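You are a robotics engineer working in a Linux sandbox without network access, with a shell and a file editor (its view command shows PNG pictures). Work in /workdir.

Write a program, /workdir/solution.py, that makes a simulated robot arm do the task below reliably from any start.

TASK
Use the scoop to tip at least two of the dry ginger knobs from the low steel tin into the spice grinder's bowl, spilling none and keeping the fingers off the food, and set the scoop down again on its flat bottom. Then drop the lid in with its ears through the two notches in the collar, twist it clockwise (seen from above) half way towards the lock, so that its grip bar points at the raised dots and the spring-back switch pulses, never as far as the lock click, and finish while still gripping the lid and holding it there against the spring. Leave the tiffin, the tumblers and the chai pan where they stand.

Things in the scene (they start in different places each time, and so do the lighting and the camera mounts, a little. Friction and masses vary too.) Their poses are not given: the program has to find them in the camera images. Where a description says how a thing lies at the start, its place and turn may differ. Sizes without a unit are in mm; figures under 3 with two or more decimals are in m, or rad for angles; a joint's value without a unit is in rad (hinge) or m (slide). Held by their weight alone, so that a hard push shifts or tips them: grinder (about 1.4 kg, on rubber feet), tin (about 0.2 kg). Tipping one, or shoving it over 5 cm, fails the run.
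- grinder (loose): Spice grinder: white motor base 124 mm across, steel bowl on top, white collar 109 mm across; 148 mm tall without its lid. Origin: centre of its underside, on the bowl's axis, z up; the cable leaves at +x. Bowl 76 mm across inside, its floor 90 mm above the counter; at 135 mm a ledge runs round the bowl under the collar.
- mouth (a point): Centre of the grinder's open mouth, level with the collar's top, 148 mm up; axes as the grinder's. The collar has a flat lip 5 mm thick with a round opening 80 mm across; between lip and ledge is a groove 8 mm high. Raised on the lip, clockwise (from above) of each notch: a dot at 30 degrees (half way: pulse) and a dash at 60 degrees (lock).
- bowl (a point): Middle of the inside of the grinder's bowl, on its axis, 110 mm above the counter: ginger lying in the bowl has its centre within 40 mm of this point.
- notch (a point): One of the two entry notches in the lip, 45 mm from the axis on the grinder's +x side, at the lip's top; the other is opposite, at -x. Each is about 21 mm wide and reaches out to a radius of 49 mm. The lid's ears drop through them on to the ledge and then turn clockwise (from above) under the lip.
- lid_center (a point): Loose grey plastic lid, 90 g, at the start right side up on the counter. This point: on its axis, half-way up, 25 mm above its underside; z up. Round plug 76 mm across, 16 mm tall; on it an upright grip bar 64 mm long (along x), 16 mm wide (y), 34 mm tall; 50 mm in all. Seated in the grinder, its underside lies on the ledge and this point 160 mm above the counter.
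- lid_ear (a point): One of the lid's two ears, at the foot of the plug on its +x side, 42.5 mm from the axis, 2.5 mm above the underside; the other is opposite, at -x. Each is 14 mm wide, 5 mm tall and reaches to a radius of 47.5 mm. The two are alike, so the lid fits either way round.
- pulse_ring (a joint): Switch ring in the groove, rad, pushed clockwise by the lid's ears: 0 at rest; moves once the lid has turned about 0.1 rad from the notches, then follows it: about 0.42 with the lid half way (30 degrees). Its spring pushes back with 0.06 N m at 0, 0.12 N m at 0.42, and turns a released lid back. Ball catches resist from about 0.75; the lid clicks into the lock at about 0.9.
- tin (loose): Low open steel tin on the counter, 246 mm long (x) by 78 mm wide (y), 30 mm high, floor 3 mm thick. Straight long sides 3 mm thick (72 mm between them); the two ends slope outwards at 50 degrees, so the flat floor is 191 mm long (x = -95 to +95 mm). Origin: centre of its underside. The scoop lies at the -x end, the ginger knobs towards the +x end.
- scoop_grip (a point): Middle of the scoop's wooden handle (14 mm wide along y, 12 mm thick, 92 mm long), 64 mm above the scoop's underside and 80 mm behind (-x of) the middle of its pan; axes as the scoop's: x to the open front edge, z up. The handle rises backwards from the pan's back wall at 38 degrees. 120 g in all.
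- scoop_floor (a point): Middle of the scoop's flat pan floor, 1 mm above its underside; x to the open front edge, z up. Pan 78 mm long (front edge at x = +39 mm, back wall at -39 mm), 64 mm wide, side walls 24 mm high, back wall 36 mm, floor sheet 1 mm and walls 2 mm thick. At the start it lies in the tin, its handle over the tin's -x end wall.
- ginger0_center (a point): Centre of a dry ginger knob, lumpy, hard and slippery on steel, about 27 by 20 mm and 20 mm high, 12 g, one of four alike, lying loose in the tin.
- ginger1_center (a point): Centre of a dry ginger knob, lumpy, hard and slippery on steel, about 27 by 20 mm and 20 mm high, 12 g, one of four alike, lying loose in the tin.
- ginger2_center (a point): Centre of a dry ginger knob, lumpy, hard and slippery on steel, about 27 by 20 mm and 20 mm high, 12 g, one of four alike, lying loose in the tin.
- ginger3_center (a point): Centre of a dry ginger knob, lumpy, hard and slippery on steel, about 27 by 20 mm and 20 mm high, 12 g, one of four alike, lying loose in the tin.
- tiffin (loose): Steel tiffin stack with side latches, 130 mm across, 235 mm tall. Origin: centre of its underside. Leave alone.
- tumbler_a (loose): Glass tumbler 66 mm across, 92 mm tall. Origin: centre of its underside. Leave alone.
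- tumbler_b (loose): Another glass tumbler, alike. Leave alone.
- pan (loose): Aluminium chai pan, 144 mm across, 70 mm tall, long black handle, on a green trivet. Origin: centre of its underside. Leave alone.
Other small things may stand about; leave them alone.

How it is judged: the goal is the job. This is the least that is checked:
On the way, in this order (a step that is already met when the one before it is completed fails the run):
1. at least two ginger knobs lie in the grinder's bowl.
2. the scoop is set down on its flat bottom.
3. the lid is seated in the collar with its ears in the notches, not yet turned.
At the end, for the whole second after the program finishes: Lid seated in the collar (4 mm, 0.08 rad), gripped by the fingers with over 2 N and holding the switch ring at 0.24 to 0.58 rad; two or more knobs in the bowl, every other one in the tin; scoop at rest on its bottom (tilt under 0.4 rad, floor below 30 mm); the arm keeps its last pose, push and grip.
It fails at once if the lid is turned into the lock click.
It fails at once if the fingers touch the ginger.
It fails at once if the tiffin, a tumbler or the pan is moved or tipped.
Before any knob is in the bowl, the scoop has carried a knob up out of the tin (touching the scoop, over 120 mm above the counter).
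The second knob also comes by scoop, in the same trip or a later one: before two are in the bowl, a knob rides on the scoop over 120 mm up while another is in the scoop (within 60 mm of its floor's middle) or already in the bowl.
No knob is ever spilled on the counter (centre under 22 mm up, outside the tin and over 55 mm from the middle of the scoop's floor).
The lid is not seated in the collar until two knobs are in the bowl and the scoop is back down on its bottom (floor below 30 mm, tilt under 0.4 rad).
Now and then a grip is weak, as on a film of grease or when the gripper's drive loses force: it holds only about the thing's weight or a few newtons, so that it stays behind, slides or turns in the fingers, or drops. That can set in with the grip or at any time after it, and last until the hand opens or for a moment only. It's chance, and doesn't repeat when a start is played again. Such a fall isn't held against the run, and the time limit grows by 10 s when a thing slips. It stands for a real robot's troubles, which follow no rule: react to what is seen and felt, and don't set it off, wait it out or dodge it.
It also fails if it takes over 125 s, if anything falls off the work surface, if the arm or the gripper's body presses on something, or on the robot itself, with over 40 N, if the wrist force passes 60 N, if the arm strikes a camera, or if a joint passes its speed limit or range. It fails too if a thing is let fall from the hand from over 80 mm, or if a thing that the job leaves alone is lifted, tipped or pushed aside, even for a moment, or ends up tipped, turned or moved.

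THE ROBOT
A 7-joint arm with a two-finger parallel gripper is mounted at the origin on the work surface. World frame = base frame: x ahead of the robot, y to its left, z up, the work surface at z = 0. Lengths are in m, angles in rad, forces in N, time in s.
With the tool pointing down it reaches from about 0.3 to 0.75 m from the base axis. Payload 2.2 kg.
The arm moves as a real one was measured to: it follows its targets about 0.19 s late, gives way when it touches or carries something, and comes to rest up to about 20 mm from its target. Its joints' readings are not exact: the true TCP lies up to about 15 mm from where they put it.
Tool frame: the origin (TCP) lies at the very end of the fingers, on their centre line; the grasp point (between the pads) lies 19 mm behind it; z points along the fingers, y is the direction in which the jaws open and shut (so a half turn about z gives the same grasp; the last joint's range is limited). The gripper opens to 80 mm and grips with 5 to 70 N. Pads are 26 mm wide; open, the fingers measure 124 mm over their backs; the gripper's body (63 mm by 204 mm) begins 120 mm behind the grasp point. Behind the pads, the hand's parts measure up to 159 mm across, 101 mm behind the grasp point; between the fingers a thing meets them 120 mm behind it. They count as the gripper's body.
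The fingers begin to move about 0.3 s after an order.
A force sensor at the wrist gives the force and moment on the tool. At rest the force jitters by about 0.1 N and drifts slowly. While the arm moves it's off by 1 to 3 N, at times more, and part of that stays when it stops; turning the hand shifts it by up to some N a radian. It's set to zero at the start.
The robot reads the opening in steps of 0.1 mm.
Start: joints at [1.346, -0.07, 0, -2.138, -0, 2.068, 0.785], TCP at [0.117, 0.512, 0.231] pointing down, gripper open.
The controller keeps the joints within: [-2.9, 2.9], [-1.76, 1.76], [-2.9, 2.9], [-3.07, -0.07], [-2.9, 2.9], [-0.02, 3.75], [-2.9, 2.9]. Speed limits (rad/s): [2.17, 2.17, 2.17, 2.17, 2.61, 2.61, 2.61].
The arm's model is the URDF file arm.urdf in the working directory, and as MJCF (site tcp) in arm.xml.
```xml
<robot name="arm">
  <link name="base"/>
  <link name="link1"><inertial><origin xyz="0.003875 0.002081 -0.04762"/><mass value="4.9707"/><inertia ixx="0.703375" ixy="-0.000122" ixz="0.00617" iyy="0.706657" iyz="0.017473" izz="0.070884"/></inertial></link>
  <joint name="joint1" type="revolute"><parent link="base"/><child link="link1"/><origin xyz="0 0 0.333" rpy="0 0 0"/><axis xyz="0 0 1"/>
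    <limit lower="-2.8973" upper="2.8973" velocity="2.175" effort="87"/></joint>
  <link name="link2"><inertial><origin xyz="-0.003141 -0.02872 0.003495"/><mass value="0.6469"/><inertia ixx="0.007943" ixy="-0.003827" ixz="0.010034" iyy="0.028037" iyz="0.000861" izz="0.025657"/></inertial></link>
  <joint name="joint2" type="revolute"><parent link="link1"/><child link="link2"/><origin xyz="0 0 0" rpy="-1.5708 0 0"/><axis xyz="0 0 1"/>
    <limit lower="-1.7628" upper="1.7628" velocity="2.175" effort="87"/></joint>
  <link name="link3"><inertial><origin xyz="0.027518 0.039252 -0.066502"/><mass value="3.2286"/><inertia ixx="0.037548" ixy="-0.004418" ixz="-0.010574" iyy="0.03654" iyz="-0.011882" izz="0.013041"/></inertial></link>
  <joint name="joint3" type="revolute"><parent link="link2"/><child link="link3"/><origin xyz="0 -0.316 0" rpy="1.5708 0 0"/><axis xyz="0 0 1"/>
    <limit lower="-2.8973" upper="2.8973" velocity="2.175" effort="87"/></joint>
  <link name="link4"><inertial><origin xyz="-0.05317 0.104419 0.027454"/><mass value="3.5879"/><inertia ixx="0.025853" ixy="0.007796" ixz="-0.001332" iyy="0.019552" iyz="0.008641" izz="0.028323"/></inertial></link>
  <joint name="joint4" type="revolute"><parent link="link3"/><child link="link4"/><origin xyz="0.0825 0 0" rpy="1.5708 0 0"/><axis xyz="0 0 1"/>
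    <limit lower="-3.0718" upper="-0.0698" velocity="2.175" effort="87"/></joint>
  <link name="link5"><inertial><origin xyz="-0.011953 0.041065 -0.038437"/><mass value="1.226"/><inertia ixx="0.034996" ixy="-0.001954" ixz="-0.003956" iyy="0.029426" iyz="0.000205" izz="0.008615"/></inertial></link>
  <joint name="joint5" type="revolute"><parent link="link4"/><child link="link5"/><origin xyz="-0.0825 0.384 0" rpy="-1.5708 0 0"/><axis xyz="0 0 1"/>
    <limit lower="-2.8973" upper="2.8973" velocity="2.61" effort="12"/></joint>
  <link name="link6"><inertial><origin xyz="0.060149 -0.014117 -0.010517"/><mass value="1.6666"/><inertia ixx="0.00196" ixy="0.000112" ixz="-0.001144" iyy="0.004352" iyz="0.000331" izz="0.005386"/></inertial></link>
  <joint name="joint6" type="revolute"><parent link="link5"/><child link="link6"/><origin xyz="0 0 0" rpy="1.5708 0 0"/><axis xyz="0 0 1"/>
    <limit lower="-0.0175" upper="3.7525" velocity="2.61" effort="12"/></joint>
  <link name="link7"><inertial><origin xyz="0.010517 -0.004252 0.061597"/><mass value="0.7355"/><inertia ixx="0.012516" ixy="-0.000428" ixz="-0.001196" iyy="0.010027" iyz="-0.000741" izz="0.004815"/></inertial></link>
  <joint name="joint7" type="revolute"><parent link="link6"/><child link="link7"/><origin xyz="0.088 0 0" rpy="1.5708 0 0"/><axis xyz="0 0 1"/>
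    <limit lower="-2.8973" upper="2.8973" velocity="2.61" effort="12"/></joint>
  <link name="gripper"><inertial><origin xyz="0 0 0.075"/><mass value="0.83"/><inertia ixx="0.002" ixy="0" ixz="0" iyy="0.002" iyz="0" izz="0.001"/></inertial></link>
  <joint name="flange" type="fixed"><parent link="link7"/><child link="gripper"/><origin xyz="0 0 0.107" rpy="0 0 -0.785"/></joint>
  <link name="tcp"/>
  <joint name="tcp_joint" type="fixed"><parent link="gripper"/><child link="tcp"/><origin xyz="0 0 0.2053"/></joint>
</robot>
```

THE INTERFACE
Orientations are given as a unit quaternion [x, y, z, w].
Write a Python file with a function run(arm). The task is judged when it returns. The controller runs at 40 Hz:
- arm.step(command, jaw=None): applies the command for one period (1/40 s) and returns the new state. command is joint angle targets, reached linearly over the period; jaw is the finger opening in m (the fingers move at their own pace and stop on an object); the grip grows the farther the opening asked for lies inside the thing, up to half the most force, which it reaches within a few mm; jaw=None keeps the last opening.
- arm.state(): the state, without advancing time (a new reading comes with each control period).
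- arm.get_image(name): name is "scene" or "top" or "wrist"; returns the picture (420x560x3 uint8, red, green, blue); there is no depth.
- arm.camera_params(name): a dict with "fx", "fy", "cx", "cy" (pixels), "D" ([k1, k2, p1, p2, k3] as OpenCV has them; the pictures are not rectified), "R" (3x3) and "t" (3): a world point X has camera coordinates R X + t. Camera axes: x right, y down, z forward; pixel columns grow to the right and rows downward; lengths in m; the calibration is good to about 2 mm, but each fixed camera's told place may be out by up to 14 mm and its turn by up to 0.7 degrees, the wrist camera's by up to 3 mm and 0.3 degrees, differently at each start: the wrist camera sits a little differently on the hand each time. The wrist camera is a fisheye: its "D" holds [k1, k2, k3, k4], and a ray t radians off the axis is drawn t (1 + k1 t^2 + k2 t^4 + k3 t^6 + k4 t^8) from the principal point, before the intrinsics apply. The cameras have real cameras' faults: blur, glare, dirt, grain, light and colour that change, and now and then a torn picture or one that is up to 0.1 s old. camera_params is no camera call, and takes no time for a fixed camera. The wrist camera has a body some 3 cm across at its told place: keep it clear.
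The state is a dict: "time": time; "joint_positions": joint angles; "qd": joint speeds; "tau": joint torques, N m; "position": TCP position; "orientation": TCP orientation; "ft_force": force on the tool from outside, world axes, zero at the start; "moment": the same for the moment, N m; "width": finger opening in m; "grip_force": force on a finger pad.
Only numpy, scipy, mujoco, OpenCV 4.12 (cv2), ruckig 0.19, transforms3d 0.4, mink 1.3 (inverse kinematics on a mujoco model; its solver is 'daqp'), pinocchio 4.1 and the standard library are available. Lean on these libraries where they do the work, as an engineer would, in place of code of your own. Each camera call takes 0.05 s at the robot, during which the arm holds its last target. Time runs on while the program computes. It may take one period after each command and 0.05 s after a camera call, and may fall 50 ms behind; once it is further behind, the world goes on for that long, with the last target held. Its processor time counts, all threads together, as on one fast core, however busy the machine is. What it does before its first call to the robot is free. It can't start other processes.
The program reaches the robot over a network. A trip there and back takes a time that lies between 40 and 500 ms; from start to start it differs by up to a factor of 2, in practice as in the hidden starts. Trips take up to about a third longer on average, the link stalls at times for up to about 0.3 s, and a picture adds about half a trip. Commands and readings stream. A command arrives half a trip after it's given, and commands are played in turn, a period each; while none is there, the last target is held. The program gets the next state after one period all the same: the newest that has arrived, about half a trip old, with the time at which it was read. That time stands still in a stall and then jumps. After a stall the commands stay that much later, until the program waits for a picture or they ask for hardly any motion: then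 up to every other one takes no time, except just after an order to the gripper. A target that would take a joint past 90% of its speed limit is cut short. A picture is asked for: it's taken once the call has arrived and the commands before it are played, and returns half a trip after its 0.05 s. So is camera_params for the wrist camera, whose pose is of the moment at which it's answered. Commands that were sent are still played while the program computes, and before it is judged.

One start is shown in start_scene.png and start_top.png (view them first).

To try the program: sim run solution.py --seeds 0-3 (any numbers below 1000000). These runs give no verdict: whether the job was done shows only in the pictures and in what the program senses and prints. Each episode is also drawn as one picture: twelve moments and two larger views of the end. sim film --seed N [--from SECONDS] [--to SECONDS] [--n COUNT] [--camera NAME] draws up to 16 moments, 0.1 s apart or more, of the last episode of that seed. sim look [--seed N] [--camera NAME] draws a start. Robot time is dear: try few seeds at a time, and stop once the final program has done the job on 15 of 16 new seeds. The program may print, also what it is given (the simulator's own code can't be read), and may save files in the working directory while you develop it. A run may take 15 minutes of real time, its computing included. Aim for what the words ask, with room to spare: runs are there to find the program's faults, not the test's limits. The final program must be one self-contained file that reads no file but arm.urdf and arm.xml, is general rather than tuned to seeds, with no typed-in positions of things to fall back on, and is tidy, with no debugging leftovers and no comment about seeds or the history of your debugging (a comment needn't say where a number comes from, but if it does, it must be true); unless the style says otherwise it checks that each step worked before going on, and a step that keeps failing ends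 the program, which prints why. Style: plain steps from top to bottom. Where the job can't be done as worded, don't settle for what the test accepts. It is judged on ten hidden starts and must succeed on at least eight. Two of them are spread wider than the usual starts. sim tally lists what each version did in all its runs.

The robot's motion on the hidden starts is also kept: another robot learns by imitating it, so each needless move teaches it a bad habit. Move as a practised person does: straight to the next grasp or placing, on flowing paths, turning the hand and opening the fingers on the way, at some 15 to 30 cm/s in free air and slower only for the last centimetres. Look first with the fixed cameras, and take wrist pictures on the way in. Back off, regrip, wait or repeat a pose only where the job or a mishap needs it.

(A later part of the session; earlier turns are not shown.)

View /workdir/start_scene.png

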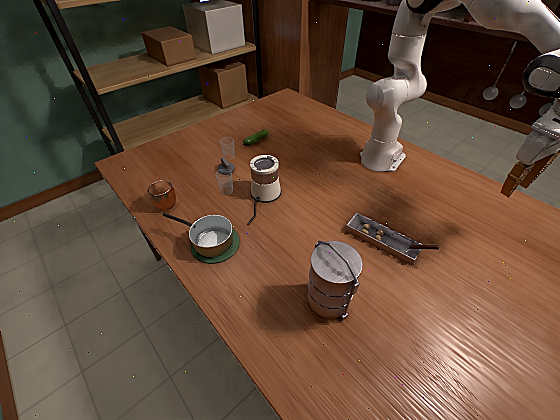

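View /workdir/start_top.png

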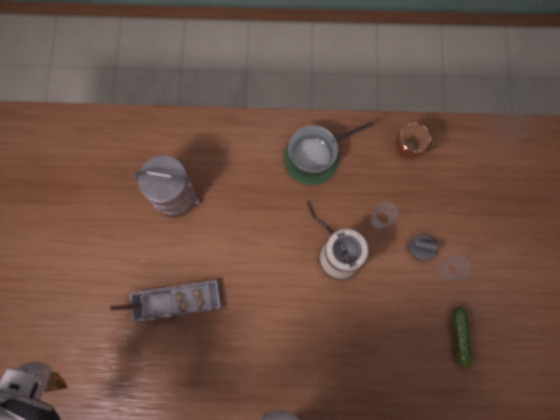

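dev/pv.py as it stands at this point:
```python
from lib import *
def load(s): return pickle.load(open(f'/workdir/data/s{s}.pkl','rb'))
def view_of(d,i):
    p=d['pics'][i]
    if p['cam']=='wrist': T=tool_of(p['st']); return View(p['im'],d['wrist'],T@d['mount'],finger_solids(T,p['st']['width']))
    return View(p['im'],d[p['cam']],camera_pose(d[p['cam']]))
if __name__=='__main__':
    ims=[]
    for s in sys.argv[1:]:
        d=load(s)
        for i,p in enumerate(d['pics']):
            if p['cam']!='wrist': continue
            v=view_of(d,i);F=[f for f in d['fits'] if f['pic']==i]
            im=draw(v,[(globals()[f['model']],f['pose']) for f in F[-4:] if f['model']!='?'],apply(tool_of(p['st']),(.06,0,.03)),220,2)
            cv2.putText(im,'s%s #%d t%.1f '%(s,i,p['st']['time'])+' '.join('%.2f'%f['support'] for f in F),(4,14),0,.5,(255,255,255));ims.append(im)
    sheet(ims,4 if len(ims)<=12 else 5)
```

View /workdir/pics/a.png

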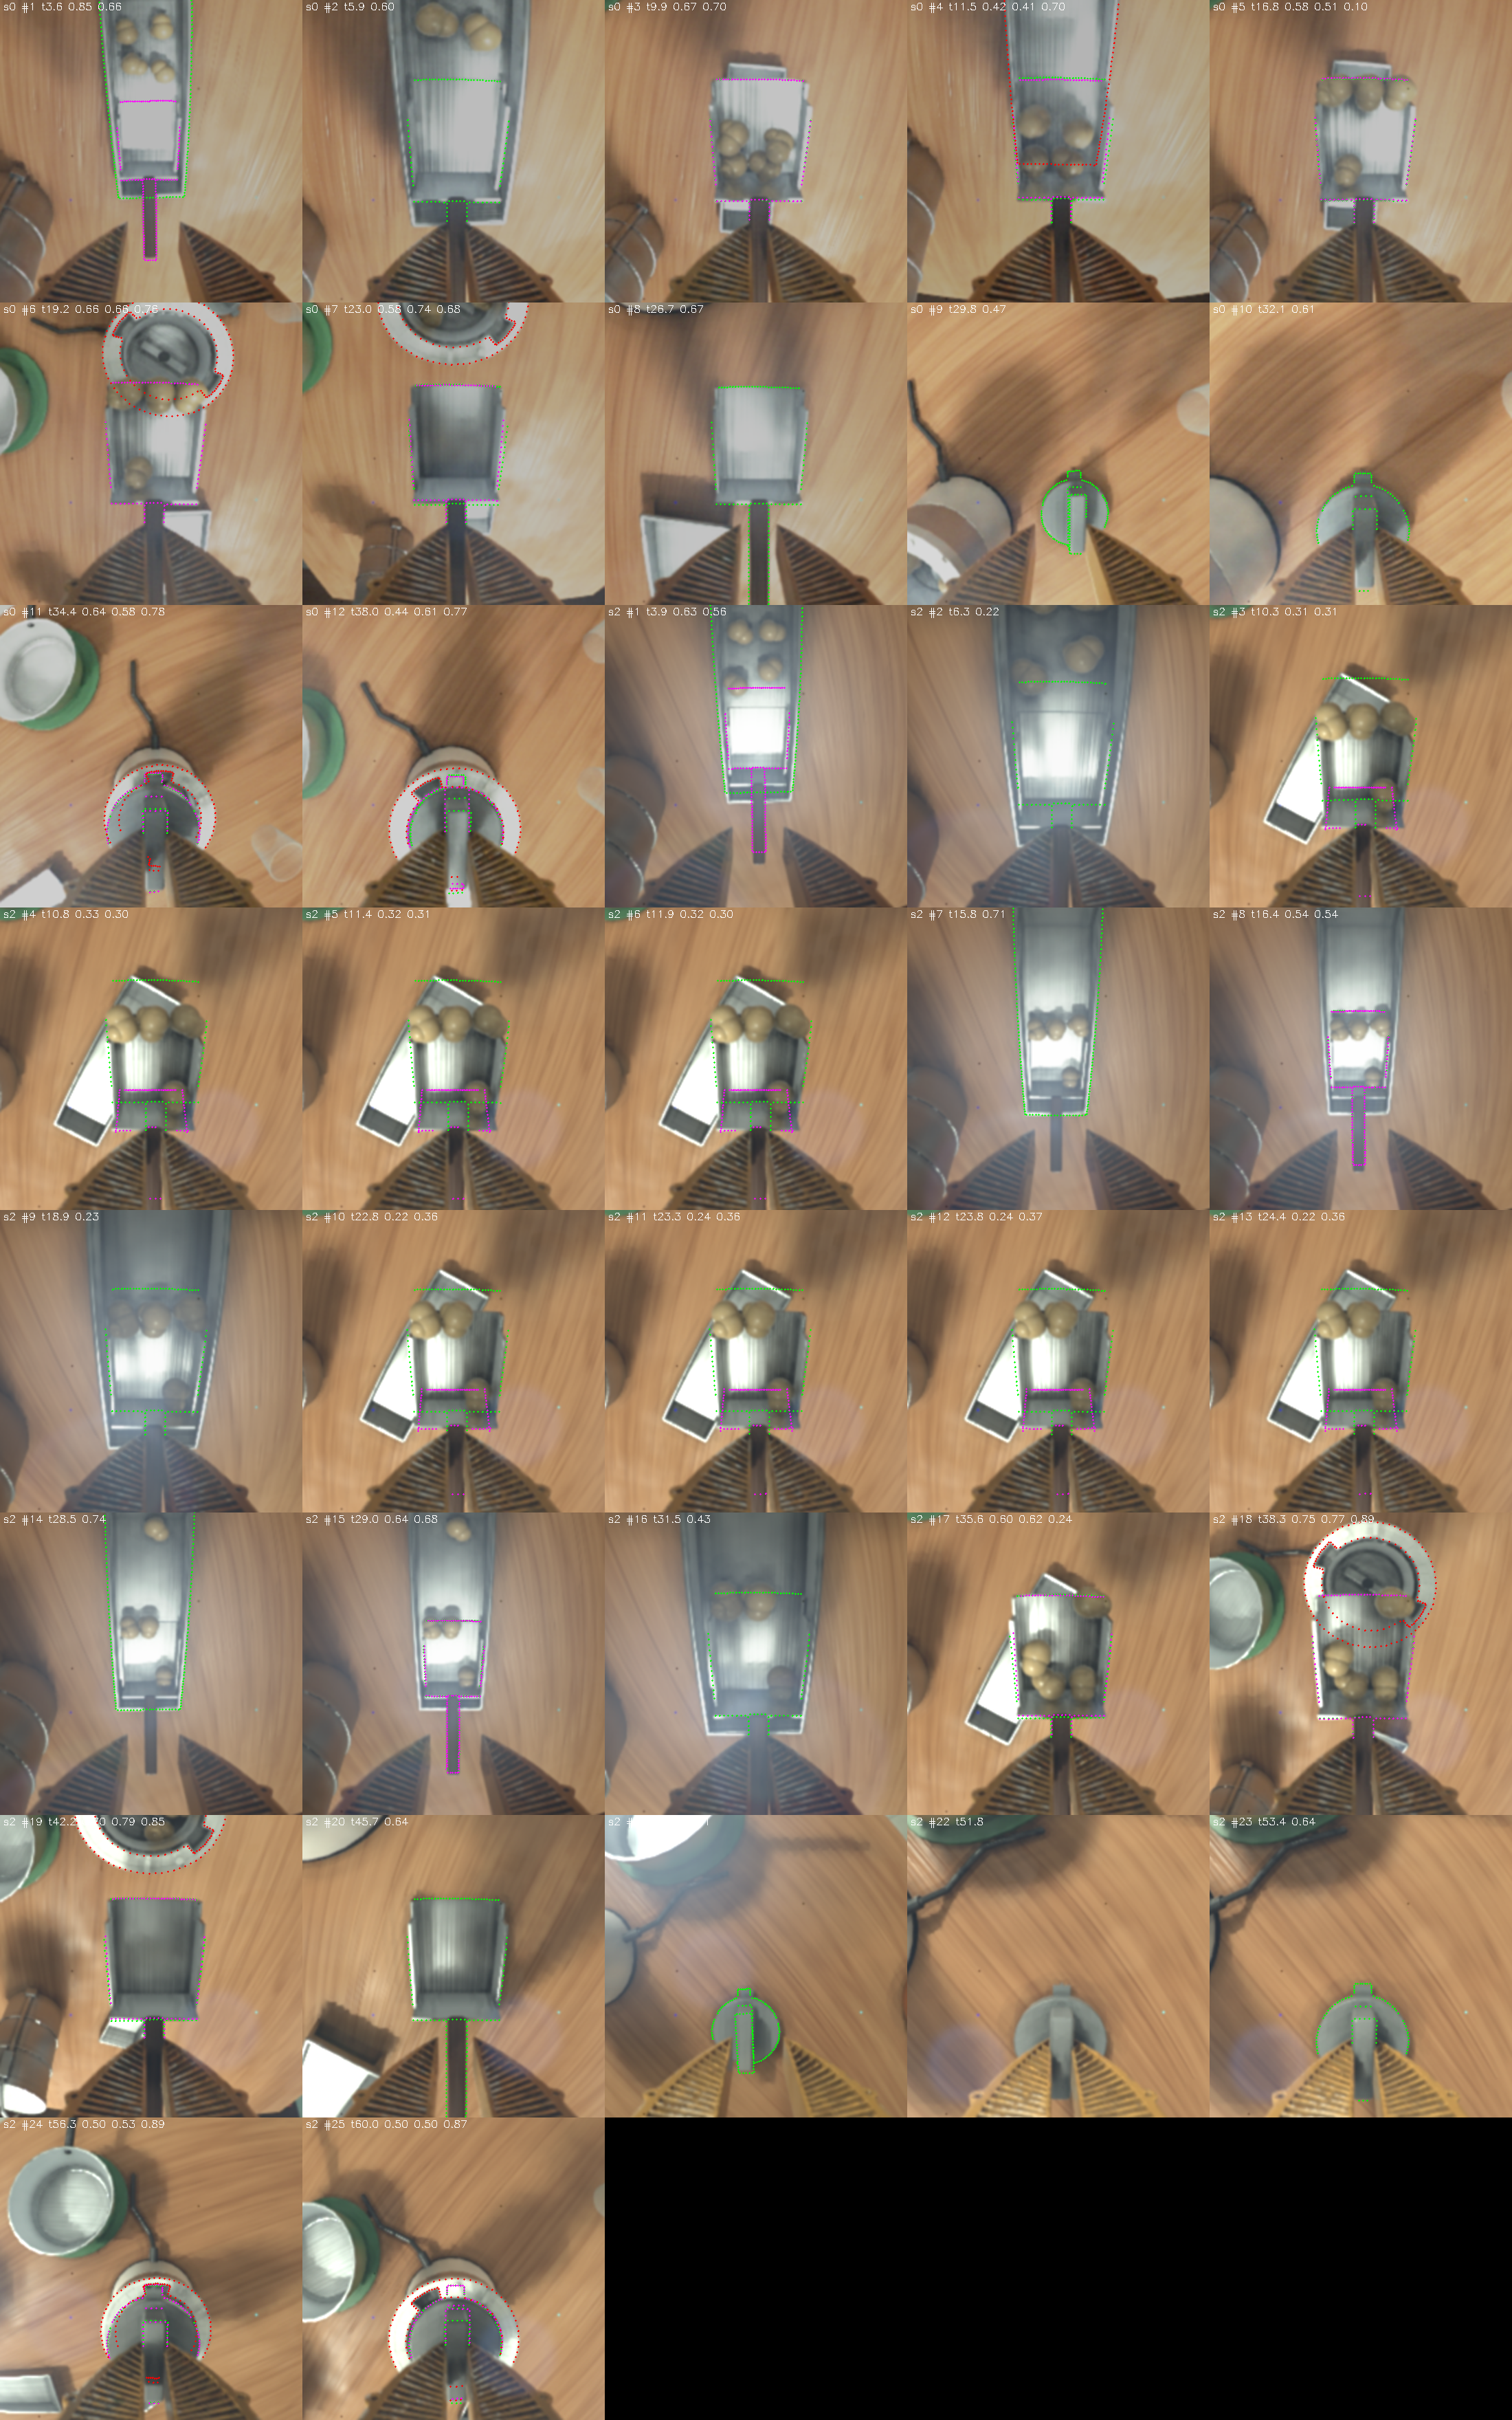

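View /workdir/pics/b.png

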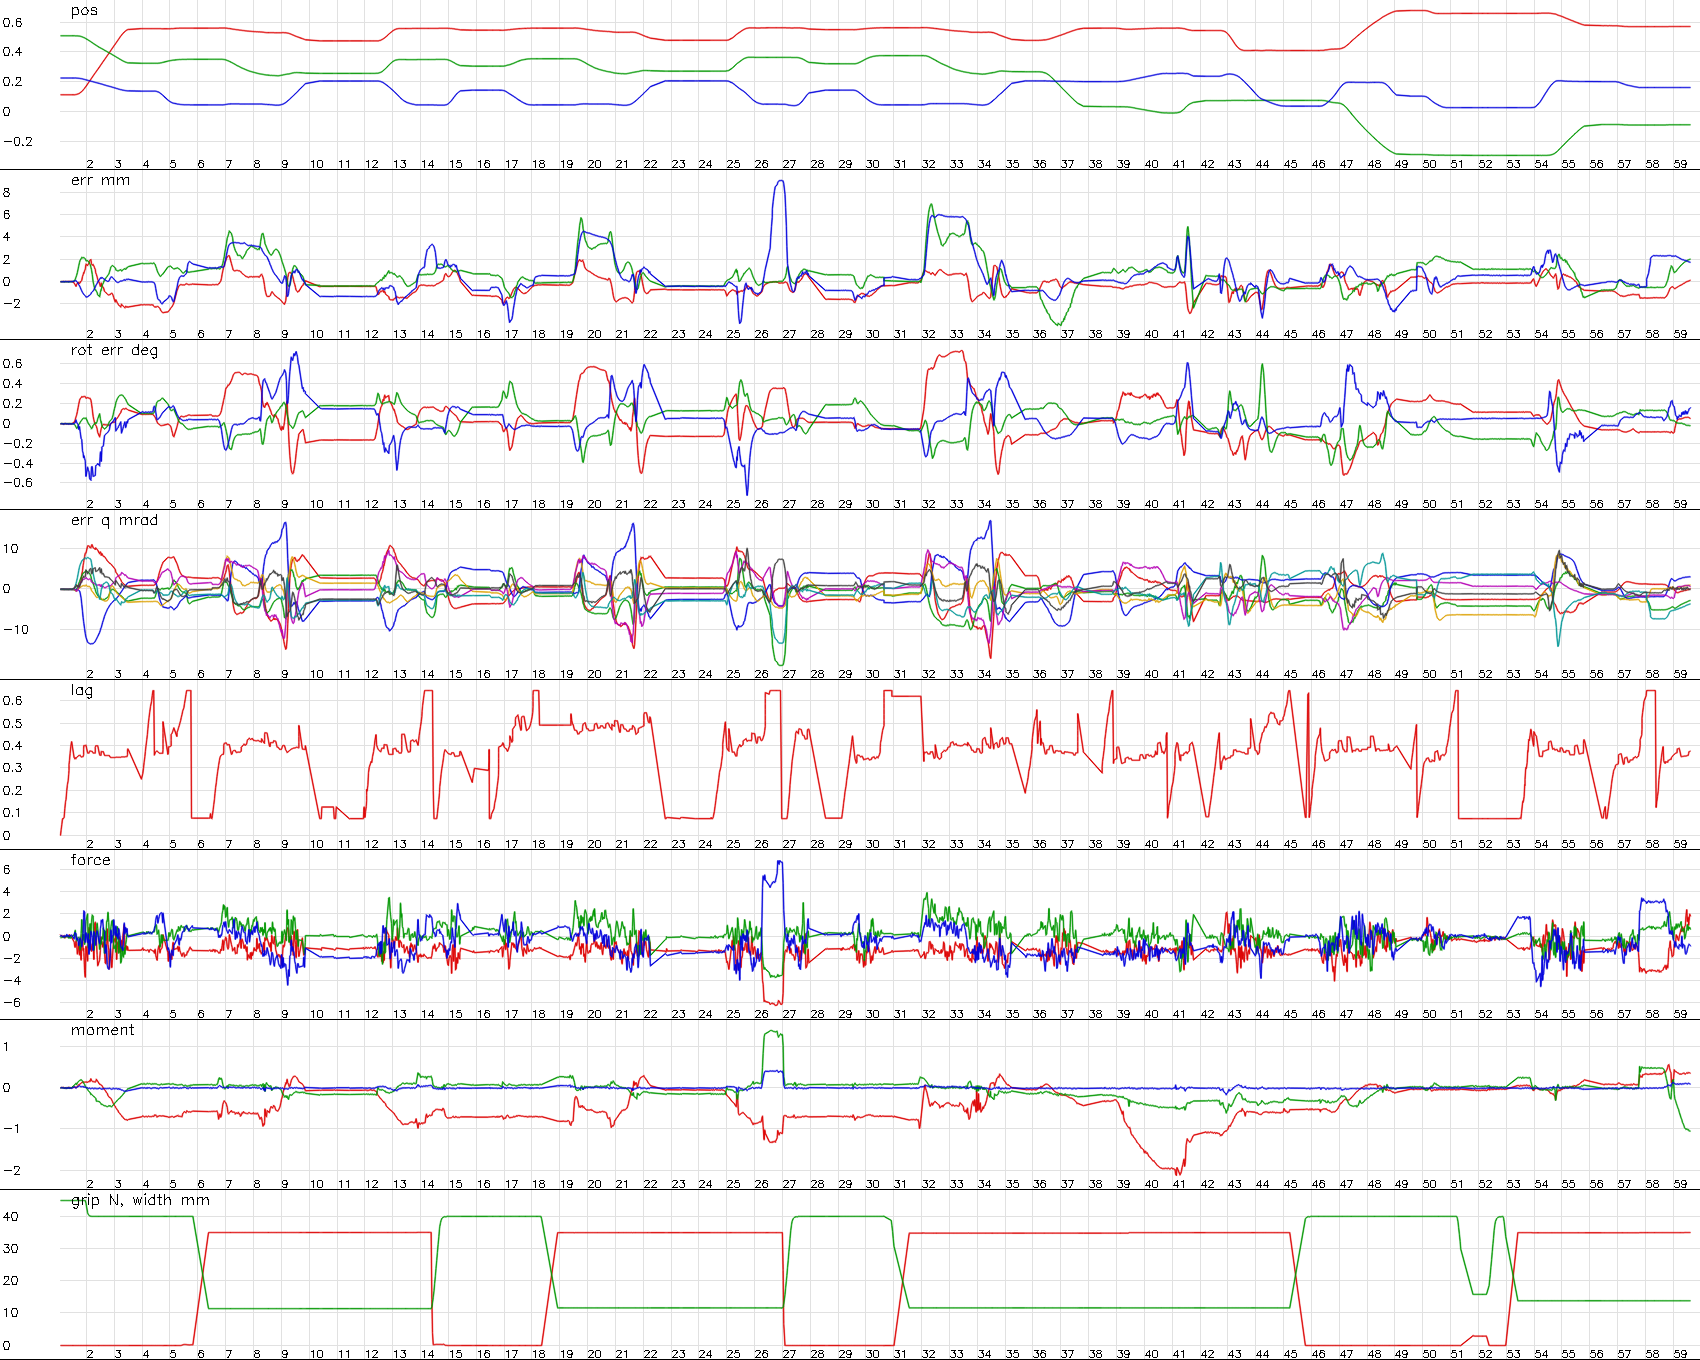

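```bash
cd /workdir; cat > dev/z.py <<'E'
from pv import *
# z.py seed:pic[:size] ... zoom on the last fit of each picture
ims=[]
for a in sys.argv[1:]:
    s,i,*r=map(int,a.split(':'));d=load(s);v=view_of(d,i);F=[f for f in d['fits'] if f['pic']==i];n=r[0] if r else 120
    v.rgb=d['pics'][i]['im'].astype(np.float32)+4
    c=F[0] if F else None
    ims.append(draw(v,[(globals()[f['model']],f['pose']) for f in F[-3:]],apply(c['pose'],(0,0,.01)) if c else apply(tool_of(d['pics'][i]['st']),(.02,0,0)),n,600//n,1))
sheet(ims,3)
E
python dev/z.py 2:1:300 0:1:300 1:1:300 0:3 0:8 2:20 0:11 0:12 2:24
```

View /workdir/pics/a.png

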